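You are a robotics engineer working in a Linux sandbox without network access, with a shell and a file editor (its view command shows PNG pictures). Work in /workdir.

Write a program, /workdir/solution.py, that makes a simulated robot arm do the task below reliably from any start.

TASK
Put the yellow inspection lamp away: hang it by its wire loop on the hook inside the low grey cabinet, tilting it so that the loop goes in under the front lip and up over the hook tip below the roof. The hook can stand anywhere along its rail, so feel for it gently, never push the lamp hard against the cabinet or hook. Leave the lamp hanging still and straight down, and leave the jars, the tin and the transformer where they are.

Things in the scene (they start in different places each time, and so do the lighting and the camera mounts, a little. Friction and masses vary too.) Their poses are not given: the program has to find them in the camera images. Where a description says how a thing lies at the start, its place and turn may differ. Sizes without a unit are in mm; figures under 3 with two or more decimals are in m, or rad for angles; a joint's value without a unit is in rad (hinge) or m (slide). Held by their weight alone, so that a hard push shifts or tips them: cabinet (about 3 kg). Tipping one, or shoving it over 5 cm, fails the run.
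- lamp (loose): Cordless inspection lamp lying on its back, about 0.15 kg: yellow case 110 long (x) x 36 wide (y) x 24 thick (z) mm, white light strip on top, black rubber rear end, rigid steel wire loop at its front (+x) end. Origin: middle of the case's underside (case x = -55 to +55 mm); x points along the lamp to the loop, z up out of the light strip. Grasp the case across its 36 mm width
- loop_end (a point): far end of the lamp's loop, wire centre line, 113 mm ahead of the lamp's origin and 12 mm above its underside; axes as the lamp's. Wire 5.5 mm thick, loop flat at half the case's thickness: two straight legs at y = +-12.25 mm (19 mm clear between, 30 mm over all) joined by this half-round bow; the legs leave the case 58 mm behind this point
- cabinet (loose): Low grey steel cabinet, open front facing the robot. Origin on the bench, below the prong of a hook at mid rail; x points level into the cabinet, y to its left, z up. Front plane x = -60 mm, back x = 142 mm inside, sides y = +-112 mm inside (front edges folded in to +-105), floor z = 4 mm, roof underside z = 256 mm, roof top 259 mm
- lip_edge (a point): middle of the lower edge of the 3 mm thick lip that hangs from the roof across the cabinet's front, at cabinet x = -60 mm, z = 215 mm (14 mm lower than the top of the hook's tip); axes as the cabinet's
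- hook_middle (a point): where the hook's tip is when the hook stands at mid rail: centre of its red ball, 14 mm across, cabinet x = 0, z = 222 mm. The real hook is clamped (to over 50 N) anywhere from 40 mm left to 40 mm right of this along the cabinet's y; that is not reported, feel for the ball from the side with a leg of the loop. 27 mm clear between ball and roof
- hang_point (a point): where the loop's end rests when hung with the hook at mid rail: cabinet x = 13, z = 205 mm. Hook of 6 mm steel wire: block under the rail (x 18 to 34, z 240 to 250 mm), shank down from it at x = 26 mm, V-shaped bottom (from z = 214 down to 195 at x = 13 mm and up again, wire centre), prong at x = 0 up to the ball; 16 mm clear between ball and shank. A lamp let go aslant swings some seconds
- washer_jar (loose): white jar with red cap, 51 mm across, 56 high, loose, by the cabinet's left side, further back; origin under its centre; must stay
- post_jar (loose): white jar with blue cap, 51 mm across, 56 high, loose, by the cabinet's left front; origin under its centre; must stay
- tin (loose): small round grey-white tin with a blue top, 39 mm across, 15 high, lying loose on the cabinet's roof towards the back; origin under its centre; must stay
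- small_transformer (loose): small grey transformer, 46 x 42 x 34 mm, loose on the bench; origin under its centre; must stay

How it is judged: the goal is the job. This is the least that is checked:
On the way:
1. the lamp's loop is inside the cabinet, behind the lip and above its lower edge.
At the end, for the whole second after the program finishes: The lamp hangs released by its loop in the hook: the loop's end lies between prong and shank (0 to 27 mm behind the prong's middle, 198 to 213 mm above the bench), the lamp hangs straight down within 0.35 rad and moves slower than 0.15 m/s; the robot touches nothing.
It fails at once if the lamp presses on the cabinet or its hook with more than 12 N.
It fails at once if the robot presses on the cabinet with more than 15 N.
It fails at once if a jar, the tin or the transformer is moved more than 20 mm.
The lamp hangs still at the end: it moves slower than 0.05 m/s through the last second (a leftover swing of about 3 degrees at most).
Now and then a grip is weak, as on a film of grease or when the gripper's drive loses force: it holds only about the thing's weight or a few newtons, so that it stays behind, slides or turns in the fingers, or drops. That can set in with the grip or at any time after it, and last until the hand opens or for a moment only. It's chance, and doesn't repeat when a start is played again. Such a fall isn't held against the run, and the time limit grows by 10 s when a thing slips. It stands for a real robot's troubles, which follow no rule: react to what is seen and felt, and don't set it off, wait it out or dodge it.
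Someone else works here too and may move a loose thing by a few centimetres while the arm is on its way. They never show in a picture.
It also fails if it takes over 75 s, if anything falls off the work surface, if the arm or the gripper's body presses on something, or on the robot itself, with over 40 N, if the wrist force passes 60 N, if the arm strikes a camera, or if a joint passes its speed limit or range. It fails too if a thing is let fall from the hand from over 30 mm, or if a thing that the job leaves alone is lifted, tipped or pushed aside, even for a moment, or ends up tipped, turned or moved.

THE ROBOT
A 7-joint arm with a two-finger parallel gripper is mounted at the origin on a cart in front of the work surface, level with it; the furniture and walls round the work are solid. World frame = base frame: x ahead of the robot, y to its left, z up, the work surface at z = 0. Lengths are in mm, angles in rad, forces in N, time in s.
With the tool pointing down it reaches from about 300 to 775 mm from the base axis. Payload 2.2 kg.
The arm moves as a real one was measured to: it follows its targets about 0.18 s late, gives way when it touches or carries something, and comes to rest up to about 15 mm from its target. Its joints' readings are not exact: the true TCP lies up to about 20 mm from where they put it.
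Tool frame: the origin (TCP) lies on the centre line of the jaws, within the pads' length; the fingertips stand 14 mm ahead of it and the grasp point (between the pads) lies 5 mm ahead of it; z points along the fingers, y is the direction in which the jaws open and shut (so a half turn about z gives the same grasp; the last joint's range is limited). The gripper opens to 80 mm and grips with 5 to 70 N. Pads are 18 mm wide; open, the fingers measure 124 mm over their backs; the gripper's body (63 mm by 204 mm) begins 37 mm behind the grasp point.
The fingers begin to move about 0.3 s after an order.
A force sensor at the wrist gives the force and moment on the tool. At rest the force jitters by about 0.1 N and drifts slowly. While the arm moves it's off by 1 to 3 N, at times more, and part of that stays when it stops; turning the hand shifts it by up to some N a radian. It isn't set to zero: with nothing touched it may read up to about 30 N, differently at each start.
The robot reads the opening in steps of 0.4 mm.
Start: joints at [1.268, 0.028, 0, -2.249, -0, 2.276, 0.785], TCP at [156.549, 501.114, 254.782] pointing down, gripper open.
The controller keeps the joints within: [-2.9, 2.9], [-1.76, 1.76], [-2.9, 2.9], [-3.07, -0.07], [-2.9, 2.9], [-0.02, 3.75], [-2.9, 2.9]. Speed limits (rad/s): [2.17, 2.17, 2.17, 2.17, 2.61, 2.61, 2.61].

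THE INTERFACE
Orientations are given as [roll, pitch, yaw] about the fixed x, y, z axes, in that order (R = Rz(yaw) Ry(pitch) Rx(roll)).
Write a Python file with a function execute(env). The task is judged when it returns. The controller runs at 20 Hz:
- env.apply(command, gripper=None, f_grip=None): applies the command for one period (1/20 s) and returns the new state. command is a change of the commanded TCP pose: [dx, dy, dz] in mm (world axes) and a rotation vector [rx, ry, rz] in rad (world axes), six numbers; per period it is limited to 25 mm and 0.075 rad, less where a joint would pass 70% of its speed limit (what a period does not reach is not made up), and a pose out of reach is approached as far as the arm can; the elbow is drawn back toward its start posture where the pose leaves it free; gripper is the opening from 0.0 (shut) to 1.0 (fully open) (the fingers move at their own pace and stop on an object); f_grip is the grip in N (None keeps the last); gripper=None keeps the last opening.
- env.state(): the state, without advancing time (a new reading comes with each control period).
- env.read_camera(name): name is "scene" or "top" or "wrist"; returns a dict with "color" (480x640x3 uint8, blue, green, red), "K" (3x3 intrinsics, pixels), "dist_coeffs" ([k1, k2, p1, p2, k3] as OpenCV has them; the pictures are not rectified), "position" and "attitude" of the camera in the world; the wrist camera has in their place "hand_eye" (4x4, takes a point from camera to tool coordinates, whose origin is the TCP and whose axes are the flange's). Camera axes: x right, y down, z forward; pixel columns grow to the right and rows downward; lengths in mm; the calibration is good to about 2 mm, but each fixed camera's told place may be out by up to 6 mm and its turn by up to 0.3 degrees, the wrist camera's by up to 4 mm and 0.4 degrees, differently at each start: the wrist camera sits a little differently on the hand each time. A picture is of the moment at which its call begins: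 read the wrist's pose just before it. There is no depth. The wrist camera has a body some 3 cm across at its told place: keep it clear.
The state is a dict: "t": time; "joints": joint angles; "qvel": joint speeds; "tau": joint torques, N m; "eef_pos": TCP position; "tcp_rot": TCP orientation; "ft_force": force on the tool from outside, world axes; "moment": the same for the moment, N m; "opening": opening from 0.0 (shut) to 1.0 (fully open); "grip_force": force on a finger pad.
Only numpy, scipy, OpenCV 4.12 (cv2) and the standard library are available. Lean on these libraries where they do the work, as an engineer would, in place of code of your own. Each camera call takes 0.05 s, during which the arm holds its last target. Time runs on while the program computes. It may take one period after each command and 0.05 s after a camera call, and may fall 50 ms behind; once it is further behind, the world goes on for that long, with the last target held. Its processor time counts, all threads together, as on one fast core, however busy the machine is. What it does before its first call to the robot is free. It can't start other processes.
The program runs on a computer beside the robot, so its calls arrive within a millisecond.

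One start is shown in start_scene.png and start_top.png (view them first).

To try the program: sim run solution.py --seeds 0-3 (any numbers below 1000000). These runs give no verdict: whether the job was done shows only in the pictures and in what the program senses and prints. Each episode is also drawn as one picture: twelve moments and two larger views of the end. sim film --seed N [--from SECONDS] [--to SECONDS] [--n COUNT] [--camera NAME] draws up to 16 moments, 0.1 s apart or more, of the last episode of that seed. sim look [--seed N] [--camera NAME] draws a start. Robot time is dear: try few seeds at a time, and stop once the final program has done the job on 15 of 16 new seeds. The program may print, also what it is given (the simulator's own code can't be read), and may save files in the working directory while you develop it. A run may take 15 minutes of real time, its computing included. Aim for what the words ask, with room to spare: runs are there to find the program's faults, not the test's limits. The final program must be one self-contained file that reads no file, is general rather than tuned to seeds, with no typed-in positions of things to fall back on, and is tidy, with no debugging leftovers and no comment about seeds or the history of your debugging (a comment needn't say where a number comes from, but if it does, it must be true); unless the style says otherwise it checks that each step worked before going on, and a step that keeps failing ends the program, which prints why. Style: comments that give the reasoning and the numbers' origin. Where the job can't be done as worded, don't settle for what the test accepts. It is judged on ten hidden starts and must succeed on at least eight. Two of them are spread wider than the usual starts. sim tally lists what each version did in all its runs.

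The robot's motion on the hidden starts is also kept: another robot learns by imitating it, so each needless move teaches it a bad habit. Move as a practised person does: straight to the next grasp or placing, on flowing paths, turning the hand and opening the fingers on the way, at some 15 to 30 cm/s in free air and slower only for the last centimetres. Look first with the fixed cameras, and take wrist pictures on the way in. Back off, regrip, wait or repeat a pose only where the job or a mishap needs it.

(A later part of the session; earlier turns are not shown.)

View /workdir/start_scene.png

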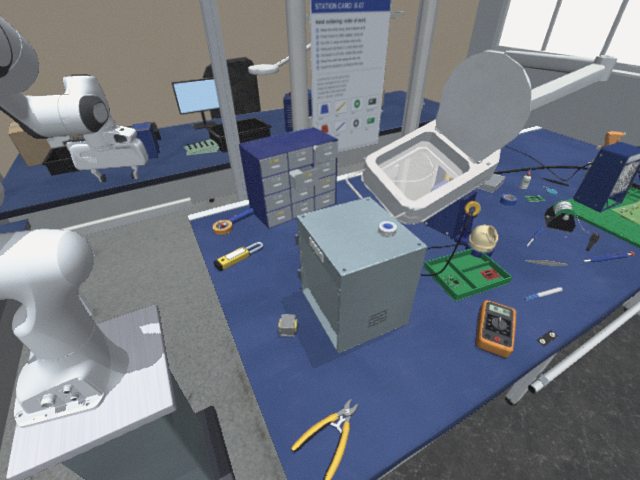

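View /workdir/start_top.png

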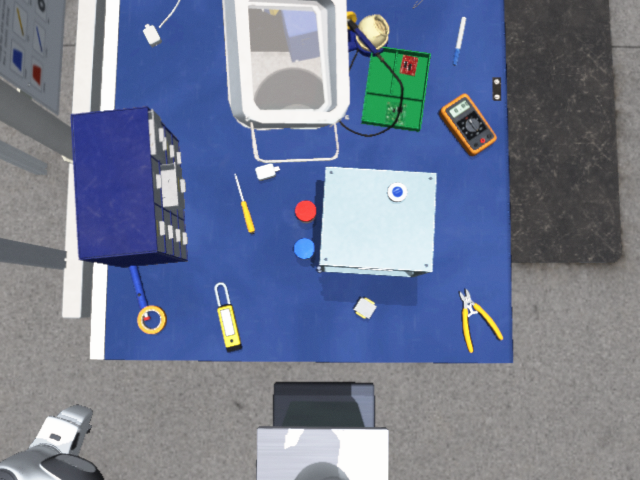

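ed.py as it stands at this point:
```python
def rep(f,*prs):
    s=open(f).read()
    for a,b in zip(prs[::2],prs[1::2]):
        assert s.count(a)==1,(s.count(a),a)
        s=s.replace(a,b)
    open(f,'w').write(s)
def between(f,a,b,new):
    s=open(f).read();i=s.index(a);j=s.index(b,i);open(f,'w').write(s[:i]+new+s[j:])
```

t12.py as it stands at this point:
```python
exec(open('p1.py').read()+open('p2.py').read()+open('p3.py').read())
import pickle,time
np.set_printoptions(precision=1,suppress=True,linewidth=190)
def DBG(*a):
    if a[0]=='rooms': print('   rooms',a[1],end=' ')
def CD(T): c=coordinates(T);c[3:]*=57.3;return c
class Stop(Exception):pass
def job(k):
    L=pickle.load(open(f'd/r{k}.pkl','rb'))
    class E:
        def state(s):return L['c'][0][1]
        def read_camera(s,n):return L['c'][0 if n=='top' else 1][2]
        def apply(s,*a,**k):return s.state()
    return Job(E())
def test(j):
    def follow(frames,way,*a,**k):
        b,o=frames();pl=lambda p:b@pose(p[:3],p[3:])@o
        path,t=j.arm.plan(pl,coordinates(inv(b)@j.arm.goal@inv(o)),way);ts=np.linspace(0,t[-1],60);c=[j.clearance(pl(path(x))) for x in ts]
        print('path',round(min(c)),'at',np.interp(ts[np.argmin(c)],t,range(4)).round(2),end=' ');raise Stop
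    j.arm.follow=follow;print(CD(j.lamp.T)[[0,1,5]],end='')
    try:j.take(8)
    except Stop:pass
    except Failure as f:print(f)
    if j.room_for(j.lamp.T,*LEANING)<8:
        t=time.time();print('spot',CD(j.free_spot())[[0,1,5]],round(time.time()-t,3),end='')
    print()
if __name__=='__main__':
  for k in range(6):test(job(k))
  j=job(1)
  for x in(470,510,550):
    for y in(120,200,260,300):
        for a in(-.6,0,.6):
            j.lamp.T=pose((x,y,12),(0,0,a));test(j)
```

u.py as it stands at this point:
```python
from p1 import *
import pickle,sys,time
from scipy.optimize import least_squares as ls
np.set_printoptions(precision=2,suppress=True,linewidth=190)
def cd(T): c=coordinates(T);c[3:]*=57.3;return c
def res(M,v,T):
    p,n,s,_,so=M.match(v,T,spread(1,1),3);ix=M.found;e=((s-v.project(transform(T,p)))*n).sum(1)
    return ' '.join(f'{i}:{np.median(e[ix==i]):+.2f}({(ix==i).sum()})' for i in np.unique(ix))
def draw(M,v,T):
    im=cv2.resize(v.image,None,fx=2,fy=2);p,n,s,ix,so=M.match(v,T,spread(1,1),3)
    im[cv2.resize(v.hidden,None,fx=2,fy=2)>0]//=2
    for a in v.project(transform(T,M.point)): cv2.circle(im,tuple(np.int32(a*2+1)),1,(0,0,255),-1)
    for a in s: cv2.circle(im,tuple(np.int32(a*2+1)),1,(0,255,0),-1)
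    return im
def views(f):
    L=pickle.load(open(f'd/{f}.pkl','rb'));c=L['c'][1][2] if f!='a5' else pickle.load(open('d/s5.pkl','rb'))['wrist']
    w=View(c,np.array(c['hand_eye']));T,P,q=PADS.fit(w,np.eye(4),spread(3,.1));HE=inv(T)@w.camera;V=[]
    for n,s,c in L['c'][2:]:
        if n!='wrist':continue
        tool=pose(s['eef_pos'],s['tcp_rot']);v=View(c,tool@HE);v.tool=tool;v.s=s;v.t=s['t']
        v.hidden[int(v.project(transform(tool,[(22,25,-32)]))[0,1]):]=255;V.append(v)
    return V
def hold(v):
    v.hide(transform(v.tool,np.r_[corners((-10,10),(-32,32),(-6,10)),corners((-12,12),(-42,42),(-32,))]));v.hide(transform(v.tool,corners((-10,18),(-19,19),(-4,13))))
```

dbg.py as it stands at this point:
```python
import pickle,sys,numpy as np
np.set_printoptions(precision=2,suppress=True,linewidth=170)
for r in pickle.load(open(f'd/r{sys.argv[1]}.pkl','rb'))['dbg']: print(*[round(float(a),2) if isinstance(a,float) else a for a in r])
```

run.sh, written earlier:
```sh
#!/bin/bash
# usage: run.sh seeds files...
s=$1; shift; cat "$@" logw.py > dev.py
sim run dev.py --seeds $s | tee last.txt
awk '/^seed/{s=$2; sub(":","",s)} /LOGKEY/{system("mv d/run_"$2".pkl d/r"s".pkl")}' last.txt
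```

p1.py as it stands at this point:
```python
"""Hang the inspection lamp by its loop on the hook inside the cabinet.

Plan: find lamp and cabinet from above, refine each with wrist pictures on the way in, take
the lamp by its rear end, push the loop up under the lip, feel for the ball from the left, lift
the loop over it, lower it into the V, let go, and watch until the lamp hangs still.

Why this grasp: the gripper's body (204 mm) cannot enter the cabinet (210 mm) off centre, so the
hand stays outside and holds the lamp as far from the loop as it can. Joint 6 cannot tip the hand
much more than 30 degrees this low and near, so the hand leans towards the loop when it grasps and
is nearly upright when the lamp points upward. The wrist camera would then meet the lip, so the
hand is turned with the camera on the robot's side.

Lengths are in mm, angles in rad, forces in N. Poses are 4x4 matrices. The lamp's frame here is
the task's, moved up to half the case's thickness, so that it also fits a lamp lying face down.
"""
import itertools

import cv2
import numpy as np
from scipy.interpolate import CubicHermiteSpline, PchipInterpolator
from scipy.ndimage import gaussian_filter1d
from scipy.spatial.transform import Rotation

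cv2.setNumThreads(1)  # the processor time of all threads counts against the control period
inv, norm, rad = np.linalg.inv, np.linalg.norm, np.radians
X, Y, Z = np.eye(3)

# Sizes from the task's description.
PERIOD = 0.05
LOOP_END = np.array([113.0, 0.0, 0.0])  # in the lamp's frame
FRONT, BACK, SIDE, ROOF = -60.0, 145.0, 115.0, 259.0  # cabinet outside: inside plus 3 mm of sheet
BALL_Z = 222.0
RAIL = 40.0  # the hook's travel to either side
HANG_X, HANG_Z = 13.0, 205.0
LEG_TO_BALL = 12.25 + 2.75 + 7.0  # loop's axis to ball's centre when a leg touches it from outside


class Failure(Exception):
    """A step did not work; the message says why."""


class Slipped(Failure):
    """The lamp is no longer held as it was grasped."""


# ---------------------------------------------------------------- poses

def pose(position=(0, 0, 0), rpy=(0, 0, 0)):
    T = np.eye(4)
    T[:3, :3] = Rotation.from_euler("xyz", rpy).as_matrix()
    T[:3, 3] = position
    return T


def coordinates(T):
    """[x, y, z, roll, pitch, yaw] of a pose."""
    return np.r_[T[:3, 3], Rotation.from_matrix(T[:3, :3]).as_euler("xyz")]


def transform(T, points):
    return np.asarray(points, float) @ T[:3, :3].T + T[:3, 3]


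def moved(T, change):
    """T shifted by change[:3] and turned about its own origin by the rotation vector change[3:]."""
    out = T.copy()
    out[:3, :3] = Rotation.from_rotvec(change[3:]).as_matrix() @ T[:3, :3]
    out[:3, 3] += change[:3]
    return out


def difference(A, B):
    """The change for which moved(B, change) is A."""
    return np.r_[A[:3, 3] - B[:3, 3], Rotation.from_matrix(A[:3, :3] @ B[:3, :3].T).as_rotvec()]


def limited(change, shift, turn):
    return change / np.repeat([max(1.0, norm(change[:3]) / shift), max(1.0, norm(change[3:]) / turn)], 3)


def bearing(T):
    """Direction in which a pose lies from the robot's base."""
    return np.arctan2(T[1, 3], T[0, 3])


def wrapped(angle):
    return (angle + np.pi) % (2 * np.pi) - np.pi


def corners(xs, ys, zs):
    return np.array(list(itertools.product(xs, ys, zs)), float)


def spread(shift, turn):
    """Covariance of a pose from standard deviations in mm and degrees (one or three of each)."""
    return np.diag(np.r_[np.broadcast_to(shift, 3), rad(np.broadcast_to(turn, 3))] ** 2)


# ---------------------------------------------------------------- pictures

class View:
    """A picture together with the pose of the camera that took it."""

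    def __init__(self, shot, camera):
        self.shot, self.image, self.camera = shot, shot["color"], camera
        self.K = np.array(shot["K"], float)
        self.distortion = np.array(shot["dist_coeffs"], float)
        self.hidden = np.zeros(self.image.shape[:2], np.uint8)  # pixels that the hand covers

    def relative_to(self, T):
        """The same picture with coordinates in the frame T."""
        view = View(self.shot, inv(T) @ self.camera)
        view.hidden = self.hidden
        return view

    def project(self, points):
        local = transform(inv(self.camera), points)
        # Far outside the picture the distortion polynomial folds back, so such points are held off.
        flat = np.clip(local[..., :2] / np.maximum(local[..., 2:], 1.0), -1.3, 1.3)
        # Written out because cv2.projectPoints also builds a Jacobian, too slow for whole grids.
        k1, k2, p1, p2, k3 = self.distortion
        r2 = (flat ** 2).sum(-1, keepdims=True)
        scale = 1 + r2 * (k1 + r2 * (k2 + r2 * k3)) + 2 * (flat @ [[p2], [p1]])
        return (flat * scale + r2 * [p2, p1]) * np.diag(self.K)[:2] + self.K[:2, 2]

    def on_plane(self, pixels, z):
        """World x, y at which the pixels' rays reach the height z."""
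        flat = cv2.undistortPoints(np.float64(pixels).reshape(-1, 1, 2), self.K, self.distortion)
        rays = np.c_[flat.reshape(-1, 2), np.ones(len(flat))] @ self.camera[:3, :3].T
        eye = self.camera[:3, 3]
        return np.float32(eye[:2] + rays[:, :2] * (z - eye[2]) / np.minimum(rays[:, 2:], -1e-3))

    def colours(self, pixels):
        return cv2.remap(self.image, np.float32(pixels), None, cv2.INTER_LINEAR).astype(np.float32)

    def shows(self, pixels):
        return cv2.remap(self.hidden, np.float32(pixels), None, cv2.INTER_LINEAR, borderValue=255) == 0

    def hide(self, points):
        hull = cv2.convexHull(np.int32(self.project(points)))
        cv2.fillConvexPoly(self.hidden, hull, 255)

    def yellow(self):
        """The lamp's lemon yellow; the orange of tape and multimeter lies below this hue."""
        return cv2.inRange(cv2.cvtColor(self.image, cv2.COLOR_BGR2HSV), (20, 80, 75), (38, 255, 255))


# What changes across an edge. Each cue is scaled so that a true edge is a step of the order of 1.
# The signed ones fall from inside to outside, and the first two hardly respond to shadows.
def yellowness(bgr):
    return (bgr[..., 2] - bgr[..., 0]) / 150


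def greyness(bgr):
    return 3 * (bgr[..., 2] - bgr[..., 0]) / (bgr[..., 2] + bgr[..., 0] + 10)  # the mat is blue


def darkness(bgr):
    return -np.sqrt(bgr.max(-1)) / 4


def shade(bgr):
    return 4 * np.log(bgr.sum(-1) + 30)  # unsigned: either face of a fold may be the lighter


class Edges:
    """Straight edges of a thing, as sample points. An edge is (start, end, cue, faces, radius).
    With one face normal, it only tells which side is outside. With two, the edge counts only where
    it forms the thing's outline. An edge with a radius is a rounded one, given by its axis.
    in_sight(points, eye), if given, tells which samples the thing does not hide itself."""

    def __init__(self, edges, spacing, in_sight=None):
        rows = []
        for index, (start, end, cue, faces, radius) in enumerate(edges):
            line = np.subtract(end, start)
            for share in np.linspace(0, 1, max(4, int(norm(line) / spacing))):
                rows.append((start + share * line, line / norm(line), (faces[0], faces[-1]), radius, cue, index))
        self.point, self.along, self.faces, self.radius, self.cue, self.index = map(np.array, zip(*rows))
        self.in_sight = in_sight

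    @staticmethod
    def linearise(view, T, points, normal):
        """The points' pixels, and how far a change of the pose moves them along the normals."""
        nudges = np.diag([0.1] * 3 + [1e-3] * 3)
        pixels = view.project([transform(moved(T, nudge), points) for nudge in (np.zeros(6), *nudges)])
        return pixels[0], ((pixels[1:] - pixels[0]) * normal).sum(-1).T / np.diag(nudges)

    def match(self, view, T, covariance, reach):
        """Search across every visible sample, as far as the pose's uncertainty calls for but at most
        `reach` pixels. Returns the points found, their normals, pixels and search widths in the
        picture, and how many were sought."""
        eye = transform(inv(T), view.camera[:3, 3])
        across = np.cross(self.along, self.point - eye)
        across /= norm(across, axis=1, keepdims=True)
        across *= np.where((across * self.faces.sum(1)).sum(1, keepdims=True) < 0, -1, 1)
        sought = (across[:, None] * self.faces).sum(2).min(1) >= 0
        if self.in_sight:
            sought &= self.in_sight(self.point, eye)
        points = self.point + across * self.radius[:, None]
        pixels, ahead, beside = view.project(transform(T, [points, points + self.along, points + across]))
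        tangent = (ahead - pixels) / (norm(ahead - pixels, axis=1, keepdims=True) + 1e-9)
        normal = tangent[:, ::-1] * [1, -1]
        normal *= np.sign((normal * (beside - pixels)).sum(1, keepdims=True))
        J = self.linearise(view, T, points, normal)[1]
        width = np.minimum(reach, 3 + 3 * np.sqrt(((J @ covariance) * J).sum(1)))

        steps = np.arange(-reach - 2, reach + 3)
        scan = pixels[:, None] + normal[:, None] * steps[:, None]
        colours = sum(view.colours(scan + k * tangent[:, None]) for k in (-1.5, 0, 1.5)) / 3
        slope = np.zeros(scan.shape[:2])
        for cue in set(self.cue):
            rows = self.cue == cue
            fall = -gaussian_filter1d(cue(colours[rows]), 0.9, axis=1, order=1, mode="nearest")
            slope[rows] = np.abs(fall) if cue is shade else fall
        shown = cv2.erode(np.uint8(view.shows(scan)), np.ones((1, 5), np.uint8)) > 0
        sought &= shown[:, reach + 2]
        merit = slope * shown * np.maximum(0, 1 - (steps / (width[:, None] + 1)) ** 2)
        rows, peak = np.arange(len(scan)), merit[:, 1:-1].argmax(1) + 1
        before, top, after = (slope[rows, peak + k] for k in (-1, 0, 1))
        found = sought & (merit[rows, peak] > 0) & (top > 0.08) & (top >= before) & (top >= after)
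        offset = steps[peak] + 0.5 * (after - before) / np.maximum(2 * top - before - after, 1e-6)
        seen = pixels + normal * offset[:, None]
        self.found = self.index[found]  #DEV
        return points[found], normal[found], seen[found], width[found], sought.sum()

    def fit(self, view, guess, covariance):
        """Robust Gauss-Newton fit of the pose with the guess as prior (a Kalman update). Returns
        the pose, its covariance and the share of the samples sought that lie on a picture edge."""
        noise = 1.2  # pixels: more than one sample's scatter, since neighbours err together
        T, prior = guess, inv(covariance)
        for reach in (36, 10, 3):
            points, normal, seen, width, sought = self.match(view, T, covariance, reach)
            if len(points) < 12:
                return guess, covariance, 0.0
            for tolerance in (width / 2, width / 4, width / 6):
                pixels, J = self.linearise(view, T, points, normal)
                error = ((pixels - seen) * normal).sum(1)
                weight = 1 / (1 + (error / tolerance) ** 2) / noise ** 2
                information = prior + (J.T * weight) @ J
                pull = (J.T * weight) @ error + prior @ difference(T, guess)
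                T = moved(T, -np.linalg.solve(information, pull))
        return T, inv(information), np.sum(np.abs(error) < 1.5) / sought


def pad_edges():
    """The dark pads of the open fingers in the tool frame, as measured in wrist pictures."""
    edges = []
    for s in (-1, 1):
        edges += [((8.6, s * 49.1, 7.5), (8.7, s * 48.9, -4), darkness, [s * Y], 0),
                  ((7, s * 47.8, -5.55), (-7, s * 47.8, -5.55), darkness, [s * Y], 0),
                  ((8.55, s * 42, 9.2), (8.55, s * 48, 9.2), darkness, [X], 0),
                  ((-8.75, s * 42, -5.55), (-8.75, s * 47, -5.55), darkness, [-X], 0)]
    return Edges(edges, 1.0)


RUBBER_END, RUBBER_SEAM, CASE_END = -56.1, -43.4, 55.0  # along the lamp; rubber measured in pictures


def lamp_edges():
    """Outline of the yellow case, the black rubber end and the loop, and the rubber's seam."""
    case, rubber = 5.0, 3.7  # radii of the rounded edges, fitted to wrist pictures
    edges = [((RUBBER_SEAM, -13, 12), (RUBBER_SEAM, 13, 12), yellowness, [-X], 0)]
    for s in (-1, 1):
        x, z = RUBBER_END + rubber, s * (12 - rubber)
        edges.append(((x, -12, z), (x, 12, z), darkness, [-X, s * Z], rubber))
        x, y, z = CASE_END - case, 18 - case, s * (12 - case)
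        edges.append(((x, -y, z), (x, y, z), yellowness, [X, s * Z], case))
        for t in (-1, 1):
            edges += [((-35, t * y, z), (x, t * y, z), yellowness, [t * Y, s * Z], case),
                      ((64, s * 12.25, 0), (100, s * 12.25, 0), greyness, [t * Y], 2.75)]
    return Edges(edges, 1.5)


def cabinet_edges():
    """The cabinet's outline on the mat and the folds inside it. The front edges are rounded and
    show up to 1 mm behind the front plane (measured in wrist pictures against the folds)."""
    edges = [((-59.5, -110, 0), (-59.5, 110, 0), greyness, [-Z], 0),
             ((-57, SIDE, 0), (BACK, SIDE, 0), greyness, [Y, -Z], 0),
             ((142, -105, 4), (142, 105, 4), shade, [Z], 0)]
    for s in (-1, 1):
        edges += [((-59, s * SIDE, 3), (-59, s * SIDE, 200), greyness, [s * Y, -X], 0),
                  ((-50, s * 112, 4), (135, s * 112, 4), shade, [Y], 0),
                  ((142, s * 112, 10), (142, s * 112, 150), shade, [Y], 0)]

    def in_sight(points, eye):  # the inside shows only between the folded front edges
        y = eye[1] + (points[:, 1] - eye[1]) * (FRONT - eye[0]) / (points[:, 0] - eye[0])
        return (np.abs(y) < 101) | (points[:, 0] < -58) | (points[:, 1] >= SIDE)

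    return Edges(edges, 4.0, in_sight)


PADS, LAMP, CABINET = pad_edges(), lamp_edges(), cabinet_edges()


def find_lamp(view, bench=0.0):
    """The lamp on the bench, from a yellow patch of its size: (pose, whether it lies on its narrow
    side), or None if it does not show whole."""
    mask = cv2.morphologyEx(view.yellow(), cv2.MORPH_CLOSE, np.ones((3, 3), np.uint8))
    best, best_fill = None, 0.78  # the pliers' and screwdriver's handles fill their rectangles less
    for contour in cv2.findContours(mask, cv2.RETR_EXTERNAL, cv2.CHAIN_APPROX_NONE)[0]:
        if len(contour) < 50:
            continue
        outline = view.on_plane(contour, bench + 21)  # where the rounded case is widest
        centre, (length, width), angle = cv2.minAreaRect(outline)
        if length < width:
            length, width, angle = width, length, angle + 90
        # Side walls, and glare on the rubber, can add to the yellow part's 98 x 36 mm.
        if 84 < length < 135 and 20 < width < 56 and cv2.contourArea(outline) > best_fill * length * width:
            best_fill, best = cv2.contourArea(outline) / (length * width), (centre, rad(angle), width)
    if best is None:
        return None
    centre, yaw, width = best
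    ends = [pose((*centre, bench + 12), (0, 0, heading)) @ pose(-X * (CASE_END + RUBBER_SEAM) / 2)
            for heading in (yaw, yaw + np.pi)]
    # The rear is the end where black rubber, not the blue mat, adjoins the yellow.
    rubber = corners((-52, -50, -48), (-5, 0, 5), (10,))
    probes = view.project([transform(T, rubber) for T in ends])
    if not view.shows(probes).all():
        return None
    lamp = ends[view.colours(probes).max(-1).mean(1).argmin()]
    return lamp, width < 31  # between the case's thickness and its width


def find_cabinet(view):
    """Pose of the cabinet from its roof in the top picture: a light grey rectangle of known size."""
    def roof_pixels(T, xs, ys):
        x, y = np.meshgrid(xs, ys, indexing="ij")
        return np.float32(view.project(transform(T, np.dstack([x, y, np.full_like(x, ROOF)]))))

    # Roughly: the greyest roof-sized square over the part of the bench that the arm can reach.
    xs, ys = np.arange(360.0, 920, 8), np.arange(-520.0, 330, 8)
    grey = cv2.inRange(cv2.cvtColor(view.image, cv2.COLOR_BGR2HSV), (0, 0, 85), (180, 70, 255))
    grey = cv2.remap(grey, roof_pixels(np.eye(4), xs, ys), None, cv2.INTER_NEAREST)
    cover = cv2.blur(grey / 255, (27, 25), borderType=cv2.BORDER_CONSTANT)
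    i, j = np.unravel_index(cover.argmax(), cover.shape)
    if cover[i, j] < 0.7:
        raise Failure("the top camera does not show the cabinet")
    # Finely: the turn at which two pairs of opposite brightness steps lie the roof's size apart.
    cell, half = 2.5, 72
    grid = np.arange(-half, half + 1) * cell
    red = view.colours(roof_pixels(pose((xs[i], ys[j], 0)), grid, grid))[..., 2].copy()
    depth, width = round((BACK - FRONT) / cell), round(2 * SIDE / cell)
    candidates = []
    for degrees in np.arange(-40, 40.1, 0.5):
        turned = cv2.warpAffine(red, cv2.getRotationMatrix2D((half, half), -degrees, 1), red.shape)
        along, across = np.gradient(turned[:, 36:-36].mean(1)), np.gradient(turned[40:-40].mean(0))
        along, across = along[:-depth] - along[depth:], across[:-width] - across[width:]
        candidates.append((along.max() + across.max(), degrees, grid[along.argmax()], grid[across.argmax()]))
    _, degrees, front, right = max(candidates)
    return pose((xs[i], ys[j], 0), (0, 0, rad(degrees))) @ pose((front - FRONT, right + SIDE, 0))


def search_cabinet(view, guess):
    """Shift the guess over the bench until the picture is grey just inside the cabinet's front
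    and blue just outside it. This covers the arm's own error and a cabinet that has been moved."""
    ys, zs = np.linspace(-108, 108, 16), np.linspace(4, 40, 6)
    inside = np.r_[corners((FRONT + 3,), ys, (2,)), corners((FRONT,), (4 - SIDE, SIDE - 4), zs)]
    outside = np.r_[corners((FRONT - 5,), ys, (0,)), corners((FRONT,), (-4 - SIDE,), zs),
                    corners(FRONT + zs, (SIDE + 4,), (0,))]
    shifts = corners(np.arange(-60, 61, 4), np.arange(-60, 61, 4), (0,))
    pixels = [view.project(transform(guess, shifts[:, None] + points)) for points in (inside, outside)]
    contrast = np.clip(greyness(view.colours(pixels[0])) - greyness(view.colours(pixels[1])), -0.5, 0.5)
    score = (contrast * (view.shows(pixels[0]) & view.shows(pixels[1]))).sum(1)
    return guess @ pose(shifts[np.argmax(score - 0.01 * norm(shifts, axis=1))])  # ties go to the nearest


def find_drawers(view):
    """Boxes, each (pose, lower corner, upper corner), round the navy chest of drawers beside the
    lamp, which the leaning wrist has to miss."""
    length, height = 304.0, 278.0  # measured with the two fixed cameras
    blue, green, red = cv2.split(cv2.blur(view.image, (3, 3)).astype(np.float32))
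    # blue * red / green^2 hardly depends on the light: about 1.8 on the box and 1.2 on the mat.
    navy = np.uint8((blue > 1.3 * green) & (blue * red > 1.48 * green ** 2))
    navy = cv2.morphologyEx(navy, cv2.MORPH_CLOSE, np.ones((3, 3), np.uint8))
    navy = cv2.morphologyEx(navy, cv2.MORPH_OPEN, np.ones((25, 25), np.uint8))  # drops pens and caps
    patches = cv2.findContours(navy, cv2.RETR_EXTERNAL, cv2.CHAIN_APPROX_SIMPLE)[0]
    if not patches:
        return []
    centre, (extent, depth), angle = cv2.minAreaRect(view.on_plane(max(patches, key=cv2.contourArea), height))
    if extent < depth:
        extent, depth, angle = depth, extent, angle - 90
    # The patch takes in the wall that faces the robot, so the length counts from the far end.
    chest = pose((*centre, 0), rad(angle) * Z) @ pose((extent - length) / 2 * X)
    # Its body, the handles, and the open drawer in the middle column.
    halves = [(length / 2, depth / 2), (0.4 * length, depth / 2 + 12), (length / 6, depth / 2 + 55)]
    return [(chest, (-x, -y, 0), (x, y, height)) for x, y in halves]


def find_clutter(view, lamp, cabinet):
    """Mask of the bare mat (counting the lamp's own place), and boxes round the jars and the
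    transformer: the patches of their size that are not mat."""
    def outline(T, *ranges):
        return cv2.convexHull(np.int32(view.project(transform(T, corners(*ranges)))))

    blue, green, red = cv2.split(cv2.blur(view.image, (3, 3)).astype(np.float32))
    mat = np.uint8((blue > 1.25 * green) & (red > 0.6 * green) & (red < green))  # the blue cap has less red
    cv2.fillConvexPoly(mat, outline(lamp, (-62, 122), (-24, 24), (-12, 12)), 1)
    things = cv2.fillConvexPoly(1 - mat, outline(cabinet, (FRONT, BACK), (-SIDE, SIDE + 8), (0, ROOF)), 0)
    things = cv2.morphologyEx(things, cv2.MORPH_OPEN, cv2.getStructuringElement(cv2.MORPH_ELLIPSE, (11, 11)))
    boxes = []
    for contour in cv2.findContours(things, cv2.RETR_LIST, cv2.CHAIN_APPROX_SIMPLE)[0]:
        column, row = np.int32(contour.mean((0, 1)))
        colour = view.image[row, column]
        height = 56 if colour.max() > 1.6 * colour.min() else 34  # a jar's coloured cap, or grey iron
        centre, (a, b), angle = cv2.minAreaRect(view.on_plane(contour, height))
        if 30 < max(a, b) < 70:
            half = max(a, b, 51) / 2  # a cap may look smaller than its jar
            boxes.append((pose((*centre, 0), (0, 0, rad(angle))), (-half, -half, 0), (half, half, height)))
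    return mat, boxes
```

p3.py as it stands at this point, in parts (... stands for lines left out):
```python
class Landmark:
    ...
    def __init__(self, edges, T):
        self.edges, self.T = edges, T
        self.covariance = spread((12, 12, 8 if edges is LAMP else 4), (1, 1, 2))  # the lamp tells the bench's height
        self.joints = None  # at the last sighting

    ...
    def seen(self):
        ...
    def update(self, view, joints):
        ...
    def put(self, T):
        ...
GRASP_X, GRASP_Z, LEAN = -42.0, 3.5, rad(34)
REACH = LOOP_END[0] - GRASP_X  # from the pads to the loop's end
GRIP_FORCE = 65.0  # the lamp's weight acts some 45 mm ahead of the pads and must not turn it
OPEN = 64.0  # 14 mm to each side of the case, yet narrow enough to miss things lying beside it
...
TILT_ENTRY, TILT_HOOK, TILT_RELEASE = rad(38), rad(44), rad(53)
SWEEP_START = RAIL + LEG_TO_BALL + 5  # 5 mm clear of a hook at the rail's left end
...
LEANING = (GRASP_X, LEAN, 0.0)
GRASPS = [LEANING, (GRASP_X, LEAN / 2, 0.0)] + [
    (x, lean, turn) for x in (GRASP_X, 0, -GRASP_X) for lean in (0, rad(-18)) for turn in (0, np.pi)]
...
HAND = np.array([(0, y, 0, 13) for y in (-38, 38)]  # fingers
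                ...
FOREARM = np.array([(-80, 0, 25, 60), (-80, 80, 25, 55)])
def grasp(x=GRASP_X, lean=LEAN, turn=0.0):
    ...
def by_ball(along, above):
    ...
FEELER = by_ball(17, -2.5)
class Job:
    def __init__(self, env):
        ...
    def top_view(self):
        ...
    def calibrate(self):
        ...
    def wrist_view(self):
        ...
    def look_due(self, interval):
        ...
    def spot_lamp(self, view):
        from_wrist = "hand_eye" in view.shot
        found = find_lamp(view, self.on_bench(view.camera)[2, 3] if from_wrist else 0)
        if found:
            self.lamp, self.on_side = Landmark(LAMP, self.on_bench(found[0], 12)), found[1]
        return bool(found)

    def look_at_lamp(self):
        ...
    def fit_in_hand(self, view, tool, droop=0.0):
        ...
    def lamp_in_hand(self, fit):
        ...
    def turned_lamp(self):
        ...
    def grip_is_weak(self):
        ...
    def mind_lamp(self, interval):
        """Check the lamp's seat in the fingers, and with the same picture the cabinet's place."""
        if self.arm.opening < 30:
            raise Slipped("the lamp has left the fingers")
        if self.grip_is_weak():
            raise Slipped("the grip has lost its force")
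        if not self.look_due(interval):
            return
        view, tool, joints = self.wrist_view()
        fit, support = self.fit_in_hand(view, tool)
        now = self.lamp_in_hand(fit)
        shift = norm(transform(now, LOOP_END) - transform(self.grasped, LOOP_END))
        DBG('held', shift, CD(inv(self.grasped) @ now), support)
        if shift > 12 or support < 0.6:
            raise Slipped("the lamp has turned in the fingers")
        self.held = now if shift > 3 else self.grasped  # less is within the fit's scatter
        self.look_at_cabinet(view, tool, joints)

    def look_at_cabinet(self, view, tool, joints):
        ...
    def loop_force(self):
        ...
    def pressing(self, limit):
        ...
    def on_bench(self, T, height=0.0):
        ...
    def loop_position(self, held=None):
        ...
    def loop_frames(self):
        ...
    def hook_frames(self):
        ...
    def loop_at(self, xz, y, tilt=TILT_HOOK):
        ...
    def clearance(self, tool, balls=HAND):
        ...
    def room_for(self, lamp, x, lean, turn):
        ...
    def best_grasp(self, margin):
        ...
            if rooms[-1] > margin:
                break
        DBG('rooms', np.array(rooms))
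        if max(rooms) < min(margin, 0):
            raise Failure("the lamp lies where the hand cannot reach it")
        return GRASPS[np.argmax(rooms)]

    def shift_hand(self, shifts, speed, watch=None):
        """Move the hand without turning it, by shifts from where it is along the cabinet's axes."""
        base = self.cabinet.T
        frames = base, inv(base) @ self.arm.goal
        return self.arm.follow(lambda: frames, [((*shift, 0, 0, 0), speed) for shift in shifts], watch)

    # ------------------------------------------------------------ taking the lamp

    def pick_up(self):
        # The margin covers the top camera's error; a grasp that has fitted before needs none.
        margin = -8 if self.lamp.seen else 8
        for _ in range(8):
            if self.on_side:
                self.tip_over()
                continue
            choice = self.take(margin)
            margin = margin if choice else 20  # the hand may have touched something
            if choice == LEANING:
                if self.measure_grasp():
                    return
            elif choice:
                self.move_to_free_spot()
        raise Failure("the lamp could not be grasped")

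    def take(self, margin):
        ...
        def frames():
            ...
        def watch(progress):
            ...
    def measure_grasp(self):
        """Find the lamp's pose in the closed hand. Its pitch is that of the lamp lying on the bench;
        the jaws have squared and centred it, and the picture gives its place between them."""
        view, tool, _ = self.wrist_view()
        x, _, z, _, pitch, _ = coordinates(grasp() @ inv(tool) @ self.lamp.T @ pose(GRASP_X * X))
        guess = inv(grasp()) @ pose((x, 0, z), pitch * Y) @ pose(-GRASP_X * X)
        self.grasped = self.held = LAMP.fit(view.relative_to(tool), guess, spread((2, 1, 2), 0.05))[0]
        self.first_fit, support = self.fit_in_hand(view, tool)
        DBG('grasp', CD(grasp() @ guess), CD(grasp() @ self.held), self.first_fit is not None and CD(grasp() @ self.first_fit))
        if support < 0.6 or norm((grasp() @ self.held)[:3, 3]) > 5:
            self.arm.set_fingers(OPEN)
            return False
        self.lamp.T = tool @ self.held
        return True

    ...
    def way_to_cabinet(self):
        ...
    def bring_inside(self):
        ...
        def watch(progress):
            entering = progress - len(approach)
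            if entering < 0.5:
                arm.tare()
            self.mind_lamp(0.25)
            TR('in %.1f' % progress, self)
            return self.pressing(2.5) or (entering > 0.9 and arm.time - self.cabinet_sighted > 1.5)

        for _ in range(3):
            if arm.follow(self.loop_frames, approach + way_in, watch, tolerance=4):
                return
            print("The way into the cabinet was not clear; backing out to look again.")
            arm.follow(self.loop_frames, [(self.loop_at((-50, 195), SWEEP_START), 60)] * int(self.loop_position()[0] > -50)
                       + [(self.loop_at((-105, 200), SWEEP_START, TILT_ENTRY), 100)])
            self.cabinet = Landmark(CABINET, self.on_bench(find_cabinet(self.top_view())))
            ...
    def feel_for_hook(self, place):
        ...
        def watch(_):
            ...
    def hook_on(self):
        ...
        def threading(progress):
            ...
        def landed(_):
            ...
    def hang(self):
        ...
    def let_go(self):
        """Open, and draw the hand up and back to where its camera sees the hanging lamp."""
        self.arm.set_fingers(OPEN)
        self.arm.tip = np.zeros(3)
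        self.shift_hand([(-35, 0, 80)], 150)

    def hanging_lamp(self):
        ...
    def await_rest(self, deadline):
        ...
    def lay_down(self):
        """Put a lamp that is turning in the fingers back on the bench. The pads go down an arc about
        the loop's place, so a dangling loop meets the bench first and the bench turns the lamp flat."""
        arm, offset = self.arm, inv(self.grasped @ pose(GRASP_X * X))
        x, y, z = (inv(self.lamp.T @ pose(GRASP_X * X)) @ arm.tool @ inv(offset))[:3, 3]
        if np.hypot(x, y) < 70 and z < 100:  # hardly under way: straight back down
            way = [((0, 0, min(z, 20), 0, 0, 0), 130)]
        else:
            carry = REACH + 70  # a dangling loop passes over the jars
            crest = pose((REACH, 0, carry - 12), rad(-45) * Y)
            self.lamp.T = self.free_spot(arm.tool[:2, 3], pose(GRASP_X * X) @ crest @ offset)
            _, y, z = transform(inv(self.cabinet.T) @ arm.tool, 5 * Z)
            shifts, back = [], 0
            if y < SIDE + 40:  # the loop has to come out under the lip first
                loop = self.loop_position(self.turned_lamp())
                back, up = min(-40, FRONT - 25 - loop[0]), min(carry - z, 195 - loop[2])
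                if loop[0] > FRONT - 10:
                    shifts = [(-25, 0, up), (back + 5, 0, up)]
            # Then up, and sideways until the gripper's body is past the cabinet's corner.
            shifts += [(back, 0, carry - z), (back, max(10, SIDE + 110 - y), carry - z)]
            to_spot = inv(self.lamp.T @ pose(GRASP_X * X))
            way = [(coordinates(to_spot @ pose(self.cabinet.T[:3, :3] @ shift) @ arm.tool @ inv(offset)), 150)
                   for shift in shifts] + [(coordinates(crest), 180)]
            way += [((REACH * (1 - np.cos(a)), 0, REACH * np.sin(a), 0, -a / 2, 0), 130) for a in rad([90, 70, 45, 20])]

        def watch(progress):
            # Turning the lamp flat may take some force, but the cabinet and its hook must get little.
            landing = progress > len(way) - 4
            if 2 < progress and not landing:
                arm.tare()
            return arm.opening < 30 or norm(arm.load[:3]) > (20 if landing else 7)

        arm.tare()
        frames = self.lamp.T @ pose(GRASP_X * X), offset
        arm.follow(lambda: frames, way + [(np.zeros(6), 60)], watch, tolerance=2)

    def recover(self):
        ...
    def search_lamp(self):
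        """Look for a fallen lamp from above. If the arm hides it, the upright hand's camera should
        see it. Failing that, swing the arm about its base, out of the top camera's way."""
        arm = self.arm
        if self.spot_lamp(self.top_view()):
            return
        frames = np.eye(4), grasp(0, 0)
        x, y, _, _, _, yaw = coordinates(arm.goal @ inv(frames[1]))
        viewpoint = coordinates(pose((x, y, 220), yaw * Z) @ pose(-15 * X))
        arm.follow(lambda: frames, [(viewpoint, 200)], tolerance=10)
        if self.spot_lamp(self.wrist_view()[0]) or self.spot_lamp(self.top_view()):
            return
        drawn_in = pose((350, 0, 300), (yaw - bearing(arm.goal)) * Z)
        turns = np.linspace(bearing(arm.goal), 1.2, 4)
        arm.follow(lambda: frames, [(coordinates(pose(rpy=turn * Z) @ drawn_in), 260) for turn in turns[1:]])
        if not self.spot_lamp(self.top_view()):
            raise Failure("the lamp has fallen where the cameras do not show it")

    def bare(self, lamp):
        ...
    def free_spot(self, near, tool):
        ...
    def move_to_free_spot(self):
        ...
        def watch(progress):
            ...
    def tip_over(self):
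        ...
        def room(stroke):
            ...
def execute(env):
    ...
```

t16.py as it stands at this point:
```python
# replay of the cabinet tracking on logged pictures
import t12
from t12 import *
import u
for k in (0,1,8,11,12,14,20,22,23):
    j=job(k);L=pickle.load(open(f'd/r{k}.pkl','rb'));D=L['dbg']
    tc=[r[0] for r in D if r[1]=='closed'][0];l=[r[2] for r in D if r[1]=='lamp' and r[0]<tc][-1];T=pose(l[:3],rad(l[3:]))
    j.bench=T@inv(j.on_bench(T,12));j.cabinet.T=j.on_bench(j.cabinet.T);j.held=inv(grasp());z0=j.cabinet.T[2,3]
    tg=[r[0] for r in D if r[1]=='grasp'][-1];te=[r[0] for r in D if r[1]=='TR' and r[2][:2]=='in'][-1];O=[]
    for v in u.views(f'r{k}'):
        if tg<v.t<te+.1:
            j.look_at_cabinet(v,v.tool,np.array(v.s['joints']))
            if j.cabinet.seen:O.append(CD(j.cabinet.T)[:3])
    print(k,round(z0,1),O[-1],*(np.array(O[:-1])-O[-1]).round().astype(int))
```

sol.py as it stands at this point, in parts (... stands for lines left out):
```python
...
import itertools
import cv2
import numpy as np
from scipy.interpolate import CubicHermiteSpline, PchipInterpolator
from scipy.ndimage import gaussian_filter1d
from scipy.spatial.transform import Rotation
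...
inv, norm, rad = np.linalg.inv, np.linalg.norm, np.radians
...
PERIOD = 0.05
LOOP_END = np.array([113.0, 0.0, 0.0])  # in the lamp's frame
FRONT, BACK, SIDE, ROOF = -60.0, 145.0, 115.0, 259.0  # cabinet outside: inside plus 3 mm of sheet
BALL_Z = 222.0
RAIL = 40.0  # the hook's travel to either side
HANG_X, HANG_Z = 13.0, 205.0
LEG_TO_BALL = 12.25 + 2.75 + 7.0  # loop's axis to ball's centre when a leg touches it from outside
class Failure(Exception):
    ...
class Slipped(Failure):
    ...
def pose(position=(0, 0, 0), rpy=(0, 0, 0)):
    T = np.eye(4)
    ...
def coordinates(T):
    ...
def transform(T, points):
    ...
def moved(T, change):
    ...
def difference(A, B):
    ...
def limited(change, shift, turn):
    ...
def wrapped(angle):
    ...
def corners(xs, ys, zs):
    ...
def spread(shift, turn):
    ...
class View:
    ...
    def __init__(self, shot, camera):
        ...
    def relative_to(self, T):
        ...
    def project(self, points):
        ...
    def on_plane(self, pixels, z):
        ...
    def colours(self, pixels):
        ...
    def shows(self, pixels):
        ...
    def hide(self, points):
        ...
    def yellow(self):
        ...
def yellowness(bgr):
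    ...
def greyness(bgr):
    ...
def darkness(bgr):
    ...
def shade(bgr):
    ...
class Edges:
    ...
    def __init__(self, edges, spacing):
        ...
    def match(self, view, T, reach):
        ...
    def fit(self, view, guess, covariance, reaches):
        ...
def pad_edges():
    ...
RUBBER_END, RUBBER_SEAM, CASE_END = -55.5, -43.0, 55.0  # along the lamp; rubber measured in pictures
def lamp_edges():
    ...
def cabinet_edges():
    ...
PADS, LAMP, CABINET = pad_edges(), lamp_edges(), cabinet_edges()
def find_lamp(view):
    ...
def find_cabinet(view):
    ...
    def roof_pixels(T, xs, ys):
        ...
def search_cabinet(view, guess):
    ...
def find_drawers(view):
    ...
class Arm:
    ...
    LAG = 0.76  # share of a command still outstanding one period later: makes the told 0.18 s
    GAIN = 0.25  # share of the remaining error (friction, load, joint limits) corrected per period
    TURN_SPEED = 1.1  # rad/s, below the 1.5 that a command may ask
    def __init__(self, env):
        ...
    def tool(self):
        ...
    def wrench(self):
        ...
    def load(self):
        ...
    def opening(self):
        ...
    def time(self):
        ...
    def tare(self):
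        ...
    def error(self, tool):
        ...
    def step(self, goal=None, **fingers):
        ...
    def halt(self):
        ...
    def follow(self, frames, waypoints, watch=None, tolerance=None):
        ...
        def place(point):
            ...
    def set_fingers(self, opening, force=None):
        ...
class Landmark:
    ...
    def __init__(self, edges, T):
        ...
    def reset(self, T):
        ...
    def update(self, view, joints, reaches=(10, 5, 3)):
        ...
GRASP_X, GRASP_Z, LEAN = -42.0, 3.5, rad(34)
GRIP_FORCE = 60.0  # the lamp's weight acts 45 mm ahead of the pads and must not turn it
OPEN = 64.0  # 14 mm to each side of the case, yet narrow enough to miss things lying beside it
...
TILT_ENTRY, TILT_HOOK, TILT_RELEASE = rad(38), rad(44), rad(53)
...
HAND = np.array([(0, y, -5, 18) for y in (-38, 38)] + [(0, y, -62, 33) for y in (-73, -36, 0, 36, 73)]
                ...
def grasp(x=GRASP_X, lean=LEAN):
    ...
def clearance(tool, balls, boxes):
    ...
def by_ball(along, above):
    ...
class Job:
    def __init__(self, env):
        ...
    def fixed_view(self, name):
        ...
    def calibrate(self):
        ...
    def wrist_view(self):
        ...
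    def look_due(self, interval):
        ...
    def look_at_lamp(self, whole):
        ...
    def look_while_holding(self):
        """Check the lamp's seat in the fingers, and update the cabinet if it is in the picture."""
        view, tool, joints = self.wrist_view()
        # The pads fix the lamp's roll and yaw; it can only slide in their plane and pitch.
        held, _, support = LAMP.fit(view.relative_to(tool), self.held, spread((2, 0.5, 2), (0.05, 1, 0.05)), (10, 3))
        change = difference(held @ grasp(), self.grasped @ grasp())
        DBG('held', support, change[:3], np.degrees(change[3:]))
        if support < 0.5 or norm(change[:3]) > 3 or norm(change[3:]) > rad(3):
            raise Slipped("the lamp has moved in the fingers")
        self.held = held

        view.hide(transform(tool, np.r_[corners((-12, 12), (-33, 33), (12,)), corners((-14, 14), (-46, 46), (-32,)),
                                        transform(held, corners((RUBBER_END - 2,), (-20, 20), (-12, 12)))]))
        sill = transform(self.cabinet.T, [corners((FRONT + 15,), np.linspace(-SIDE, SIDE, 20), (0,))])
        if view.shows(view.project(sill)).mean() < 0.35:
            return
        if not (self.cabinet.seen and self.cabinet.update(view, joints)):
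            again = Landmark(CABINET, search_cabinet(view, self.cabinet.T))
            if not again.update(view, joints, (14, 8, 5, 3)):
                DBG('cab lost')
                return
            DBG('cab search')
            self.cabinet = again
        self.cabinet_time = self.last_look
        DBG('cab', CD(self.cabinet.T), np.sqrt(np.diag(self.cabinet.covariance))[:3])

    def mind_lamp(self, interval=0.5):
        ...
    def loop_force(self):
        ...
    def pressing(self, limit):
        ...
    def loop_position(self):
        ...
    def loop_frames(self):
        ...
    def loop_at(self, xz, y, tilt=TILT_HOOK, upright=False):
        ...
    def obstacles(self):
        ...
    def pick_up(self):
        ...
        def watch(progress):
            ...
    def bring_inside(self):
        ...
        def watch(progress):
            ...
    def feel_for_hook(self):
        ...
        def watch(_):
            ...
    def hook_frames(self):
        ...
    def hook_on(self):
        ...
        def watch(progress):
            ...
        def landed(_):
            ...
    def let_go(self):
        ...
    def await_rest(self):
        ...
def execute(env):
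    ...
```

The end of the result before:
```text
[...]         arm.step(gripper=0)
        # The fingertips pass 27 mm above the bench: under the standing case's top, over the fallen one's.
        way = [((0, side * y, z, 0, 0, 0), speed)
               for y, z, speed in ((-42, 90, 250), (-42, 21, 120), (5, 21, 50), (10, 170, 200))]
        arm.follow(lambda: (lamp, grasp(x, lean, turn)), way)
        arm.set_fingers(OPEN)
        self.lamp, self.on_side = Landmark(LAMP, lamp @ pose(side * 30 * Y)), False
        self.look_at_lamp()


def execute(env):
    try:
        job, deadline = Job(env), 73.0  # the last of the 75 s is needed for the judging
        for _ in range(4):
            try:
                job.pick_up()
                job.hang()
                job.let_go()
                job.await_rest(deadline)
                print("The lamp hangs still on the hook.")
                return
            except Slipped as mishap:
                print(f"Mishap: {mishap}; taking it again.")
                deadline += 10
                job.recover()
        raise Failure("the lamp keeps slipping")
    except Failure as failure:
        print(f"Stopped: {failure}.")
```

```bash
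cd /workdir; python3 - <<'E'
from ed import *
rep('p1.py','''        `reach` pixels. Returns the points found, their normals, pixels and search widths in the
        picture, and how many were sought."""''','''        `reach` pixels. Returns the points found, their normals, pixels and search widths in the
        picture, and which samples were found and which sought."""''',
"        self.found = self.index[found]  #DEV\n","","width[found], sought.sum()","width[found], found, sought",
"points, normal, seen, width, sought = self.match","points, normal, seen, width, found, sought = self.match",
'''        the pose, its covariance and the share of the samples sought that lie on a picture edge."""''','''        the pose, its covariance and its support: the share of the samples that lie on a picture edge."""''',
"        return T, inv(information), np.sum(np.abs(error) < 1.5) / sought\n",'''        found[found] = np.abs(error) < 1.5
        # A thing shifted lengthwise still matches its long edges, so the crosswise ones have a veto.
        crosswise = sought & (np.abs(self.along[:, 1]) > 0.9)
        support = min(found[sought].mean(), 2 * found[crosswise].sum() / max(crosswise.sum(), 1))
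        return T, inv(information), support
''')
rep('p3.py',"            self.lamp, self.on_side = Landmark(LAMP, self.on_bench(found[0], 12)), found[1]\n",
"            self.lamp = Landmark(LAMP, self.on_bench(found[0], 12))\n            self.on_side = found[1] and self.bench is not None  # until it is grasped it lies on its back\n",
"@ pose(-15 * X))","@ pose(-30 * X))",
"        self.covariance = spread((12, 12, 8 if edges is LAMP else 4), (1, 1, 2))  # the lamp tells the bench's height\n",
"        # By the time the cabinet is looked at, the lamp has told the bench's height.\n        self.covariance = spread((12, 12, 8 if edges is LAMP else 4), (1, 1, 2))\n",
'''            arm.follow(self.loop_frames, [(self.loop_at((-50, 195), SWEEP_START), 60)] * int(self.loop_position()[0] > -50)
                       + [(self.loop_at((-105, 200), SWEEP_START, TILT_ENTRY), 100)])
''','''            way_out = [(self.loop_at((-105, 200), SWEEP_START, TILT_ENTRY), 100)]
            if self.loop_position()[0] > -50:
                way_out.insert(0, (self.loop_at((-50, 195), SWEEP_START), 60))
            arm.follow(self.loop_frames, way_out)
''','''            way += [((REACH * (1 - np.cos(a)), 0, REACH * np.sin(a), 0, -a / 2, 0), 130) for a in rad([90, 70, 45, 20])]
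''','''            way += [((REACH * (1 - np.cos(slope)), 0, REACH * np.sin(slope), 0, -slope / 2, 0), 130)
                    for slope in rad([90, 70, 45, 20])]
''','''    def shift_hand(self, shifts, speed, watch=None):
        """Move the hand without turning it, by shifts from where it is along the cabinet's axes."""
        base = self.cabinet.T
        frames = base, inv(base) @ self.arm.goal
        return self.arm.follow(lambda: frames, [((*shift, 0, 0, 0), speed) for shift in shifts], watch)

''','','''        self.shift_hand([(-35, 0, 80)], 150)
''','''        frames = self.cabinet.T, inv(self.cabinet.T) @ self.arm.goal
        self.arm.follow(lambda: frames, [((-35, 0, 80, 0, 0, 0), 150)])
''',"        # The margin covers the top camera's error; a grasp that has fitted before needs none.\n",
"        # The margin covers the top camera's error. Where the hand has just laid the lamp down it is\n        # known to fit, though the joint readings may put it some mm into a neighbour.\n")
E
cat > t17.py <<'E'
from t12 import *
import u,t12
S=[]
t12.DBG=lambda *a:S.append(a)
for k in (0,1,3,4,8,11,12,14,20,22,23):
    S.clear();j=job(k);L=pickle.load(open(f'd/r{k}.pkl','rb'));D=L['dbg'];V=u.views(f'r{k}')
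    tc=[r[0] for r in D if r[1]=='closed'][0]
    for v in V:
        if v.t<tc-.1:
            j.wrist_view=lambda:(v,v.tool,np.array(v.s['joints']));j.look_at_lamp();lv=v
    sh=[round(LAMP.fit(lv,j.lamp.T@pose(d*X),spread(1.2,.1))[2],2) for d in(-25,-13,13,25)]
    H=[];j.grasped=inv(grasp())
    for v in V:
        if abs(v.s['opening']*80-35.5)<1 and any(r[1]=='held' and abs(r[0]-v.t-.05)<.02 for r in D):H.append(j.fit_in_hand(v,v.tool)[1])
    m=cv2.morphologyEx(j.top.yellow(),cv2.MORPH_CLOSE,np.ones((3,3),np.uint8));o=[]
    for c in cv2.findContours(m,0,1)[0]:
        if len(c)>=50: ol=j.top.on_plane(c,21);r=cv2.minAreaRect(ol);o.append(np.r_[sorted(r[1]),100*cv2.contourArea(ol)/r[1][0]/r[1][1]].round())
    print(k,'pads',round(S[0][2],2),[float(round(a[2],2)) for a in S if a[0]=='lamp'],'shifted',*sh,'held',round(min(H),2),*o)
E
python3 t17.py; python3 t16.py | cut -c1-150
```

```text
0 pads 0.97 [0.96, 0.93, 0.94, 0.95, 0.96, 1.0, 0.99] shifted 0.0 0.0 0.12 0.0 held 0.7 [ 16. 103.  60.] [63. 64. 79.] [ 15. 105.  54.] [ 40. 101.  91.] [14. 79. 73.] [40. 89. 50.]
1 pads 0.9 [0.87, 0.9, 0.95, 1.0, 0.97, 0.91, 0.9] shifted 0.0 0.0 0.12 0.0 held 0.87 [61. 61. 77.] [ 14. 103.  54.] [ 14. 104.  55.] [ 40. 100.  91.] [12. 77. 71.] [65. 84. 76.]
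3 pads 1.0 [0.98, 0.95, 0.94, 0.98, 1.0, 1.0, 1.0] shifted 0.18 0.75 0.0 0.0 held 0.89 [62. 64. 78.] [ 15. 103.  58.] [ 14. 105.  56.] [ 39. 101.  90.] [13. 79. 69.] [42. 89. 49.]
4 pads 0.97 [1.0, 1.0, 1.0, 1.0, 1.0, 1.0, 1.0] shifted 0.0 0.71 0.0 0.0 held 0.95 [65. 66. 77.] [ 16. 106.  62.] [ 15. 106.  62.] [ 38. 100.  94.] [14. 78. 78.] [39. 87. 51.]
8 pads 0.96 [] shifted 0.0 0.0 0.0 0.0 held 0.81 [66. 67. 77.] [ 15. 105.  61.] [ 14. 108.  62.] [ 39. 101.  91.] [14. 79. 74.] [47. 88. 37.]
11 pads 0.89 [] shifted 0.0 0.0 0.31 0.0 held 0.87 [10. 97. 43.] [ 10. 101.  31.] [ 38. 100.  93.] [13. 76. 70.] [63. 72. 50.]
12 pads 0.96 [0.99, 1.0, 0.98, 0.97, 0.97, 0.89] shifted 0.0 0.76 0.08 0.16 held 0.78 [ 15. 104.  59.] [ 14. 104.  56.] [62. 63. 80.] [37. 99. 95.] [13. 79. 73.] [45. 87. 52.]
14 pads 0.97 [0.91, 0.93, 0.99, 0.97, 0.97, 0.89, 0.91] shifted 0.77 0.0 0.06 0.0 held 0.7 [60. 62. 79.] [ 14. 105.  56.] [ 14. 104.  53.] [ 38. 100.  91.] [12. 78. 72.] [47. 89. 45.]
20 pads 0.99 [1.0, 1.0, 1.0, 1.0, 1.0, 1.0, 1.0] shifted 0.0 0.7 0.06 0.0 held 0.77 [ 10. 103.  48.] [ 12. 102.  55.] [ 40. 101.  91.] [14. 79. 68.] [61. 77. 42.]
22 pads 1.0 [0.89, 0.88, 0.92, 0.94, 0.85, 0.78, 0.98] shifted 0.0 0.0 0.06 0.18 held 0.89 [ 15. 105.  62.] [64. 65. 78.] [ 14. 105.  62.] [ 39. 101.  91.] [14. 79. 74.] [44. 85. 39.]
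23 pads 0.89 [0.92, 0.94, 0.95, 0.97, 0.98, 1.0, 1.0, 1.0] shifted 0.06 0.75 0.0 0.0 held 0.86 [ 14. 104.  59.] [ 14. 105.  49.] [ 38. 100.  91.] [10. 76. 73.] [53. 85. 53.]
0 15.9 [ 605.23 -298.08   15.79] [6 8 2] [7 5 0] [5 5 1] [3 4 1] [2 4 0] [2 4 0] [1 3 0] [0 3 0] [0 2 1] [0 1 0] [0 1 0]
1 19.3 [ 668.92 -100.27   15.  ] [-3 14  6] [-2 10  4] [-1  7  3] [-1  5  2] [-1  4  1] [-2  4  2] [-3  4  2] [0 1 0] [0 1 0]
8 16.4 [ 564.9  -286.45   13.38] [2 4 4] [2 4 4] [5 4 1] [4 4 0] [3 3 0] [ 3  2 -1] [ 3  2 -1] [ 2  1 -1] [1 1 0] [0 1 0] [0 1 0] [0 0 0]
11 2.5 [ 527.17 -147.82   12.19] [ 6  1 -6] [ 3  1 -1] [1 3 0] [0 3 0] [0 3 0] [1 3 1] [0 3 1] [0 3 1] [0 1 0] [0 0 0]
12 11.7 [ 543.22 -176.54   13.07] [3 4 1] [3 4 1] [3 3 0] [ 3  1 -1] [ 3  1 -1] [ 1  1 -1] [0 1 0] [0 1 0] [0 0 0]
14 16.7 [ 672.66 -141.5    15.18] [3 7 2] [3 5 1] [3 4 1] [2 3 0] [2 2 0] [ 1  2 -1] [1 1 0] [0 1 0] [0 1 0] [0 0 0]
20 13.7 [ 600.27 -310.15   15.49] [7 7 0] [ 8  6 -1] [6 6 0] [5 4 0] [ 4  4 -1] [ 3  3 -1] [ 2  2 -1] [ 1  2 -1] [1 1 0] [0 1 0] [0 1 0]
22 19.1 [ 655.25 -283.26   14.79] [6 7 1] [5 5 1] [5 4 0] [ 4  3 -1] [ 4  2 -2] [ 3  1 -2] [ 2  1 -2] [ 2  0 -1] [0 1 0] [0 0 0]
23 13.7 [ 681.66 -146.06   15.68] [4 3 0] [4 3 0] [4 3 0] [ 3  2 -1] [ 3  2 -1] [ 2  1 -1] [ 1  1 -1] [0 1 0] [0 1 0] [0 0 0]
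```

```bash
cd /workdir; python3 - <<'E'
from ed import *
rep('p3.py',"shift > 12 or support < 0.6","shift > 12 or support < 0.45","if support < 0.6 or norm","if support < 0.5 or norm")
E
cat > off.py <<'E'

_fc=find_cabinet;_n=[0]
def find_cabinet(v):
    _n[0]+=1
    return _fc(v)@pose((28,25,0) if ENV.state()['t']<1 else (0,0,0),(0,0,.04))
E
echo '{"489910":["over 5",0.0,"loose"]}' > slip.json; ./run.sh 22 p1.py p2.py p3.py off.py slip.py; python3 summ.py 22; python3 dbg.py 22 | grep -E "cab" | head -12
```

```text
seed 22: ran (38.2 s, 0.05 s of it while the program computed)
  peaks (forces smoothed over 0.04 s; joint_speed as a share of its limit): {'wrist_N': 2.65, 'joint_speed': 0.68}
  printed:
    EMULATED loose 19.6
    Mishap: the lamp has turned in the fingers; taking it again.
    Stopped: the lamp has fallen where the cameras do not show it.
    LOGKEY 489910
seed 22 drawn, picture: /workdir/pics/film_35_22.png
1 run
== 22
  rooms 0.1 [-29.8 -27.   -7.6   0.8  12.5]
  rooms 7.7 [41.6]
  rooms 31.9 [67.4]
  halted (33.55, 'take halted', array([ 0.9,  0.7, -2.6,  0. ,  0. ,  0. ]))
  grasp 10.2 [-0.6 -0.  -1.  -0.   0.2 -0. ] [-0.3  0.7 -3.4  0.   0.2 -0. ] pads [-0.3  0.3  0.8] 1.0 lamp sup [0.89, 0.88, 0.93, 0.94, 0.84, 0.78, 0.98, 0.86, 0.83, 0.96, 0.99, 1.0, 1.0, 0.0, 0.0, 0.0, 0.07]
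  cab [ 655.3 -283.1   14.8   -1.1   -1.1   -0.3] err at lip [ 2.4  2.4 -0.9] z at lip 199.5 sup min [0.85, 0.86, 0.86] held sup 0.0 held max 11.3
  in t 10.2-14.7 F [0.7 0.5 0.5]  feel t 14.8-17.1 F [0.1 1.7 0.2] pre 0.14 xz [ 13.  230.9] [ 14.5 232.1]  over t 17.1-20.9 F [0.4 1.6 0.5] late [0.4 0.2 0.5] ball 13.2 max [ 24.3 244. ]  seat t 20.9-23.5 F [1.1 0.7 2.2]
  hook [1.9] seat False True [ 11.2   3.2 197.3] [ -7.    3.2 -63.7] 1.9 end None
  q [-2.43, -0.95, -0.57, -2.7, -0.75, 1.67, -2.87] [1.27, 0.64, 2.27, -1.85, 0.84, 3.24, 0.79]
12.2 cab [ 660.96 -276.99   16.3    -0.25   -1.35   -0.15] 0.98 [2.08 1.56 2.02]
12.45 cab [ 659.46 -277.98   16.37   -0.35   -1.27   -0.16] 0.99 [1.48 1.23 1.74]
12.7 cab [ 658.71 -279.34   15.17   -0.58   -1.12   -0.32] 0.9 [1.49 1.27 1.53]
12.95 cab [ 658.26 -280.13   14.35   -0.69   -1.02   -0.39] 0.98 [1.81 1.37 1.56]
13.2 cab [ 657.67 -280.68   13.89   -0.72   -1.01   -0.37] 1.0 [2.04 1.44 1.66]
13.45 cab [ 657.09 -281.61   13.83   -0.85   -0.97   -0.41] 0.97 [2.06 1.58 1.74]
13.7 cab [ 656.7  -282.11   13.95   -0.93   -0.97   -0.4 ] 0.93 [2.04 1.7  1.82]
13.95 cab [ 656.   -282.4    14.17   -1.     -1.02   -0.3 ] 0.9 [1.94 1.75 1.91]
14.2 cab [ 655.42 -282.58   14.78   -1.03   -1.12   -0.25] 0.93 [0.29 0.23 0.4 ]
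14.45 cab [ 655.26 -283.11   14.81   -1.09   -1.11   -0.28] 0.92 [0.21 0.15 0.24]
14.7 cab [ 655.24 -283.39   14.81   -1.11   -1.11   -0.29] 0.92 [0.19 0.14 0.22]
15.3 cab [ 655.06 -283.53   14.77   -1.13   -1.12   -0.3 ] 0.89 [0.18 0.14 0.21]
```

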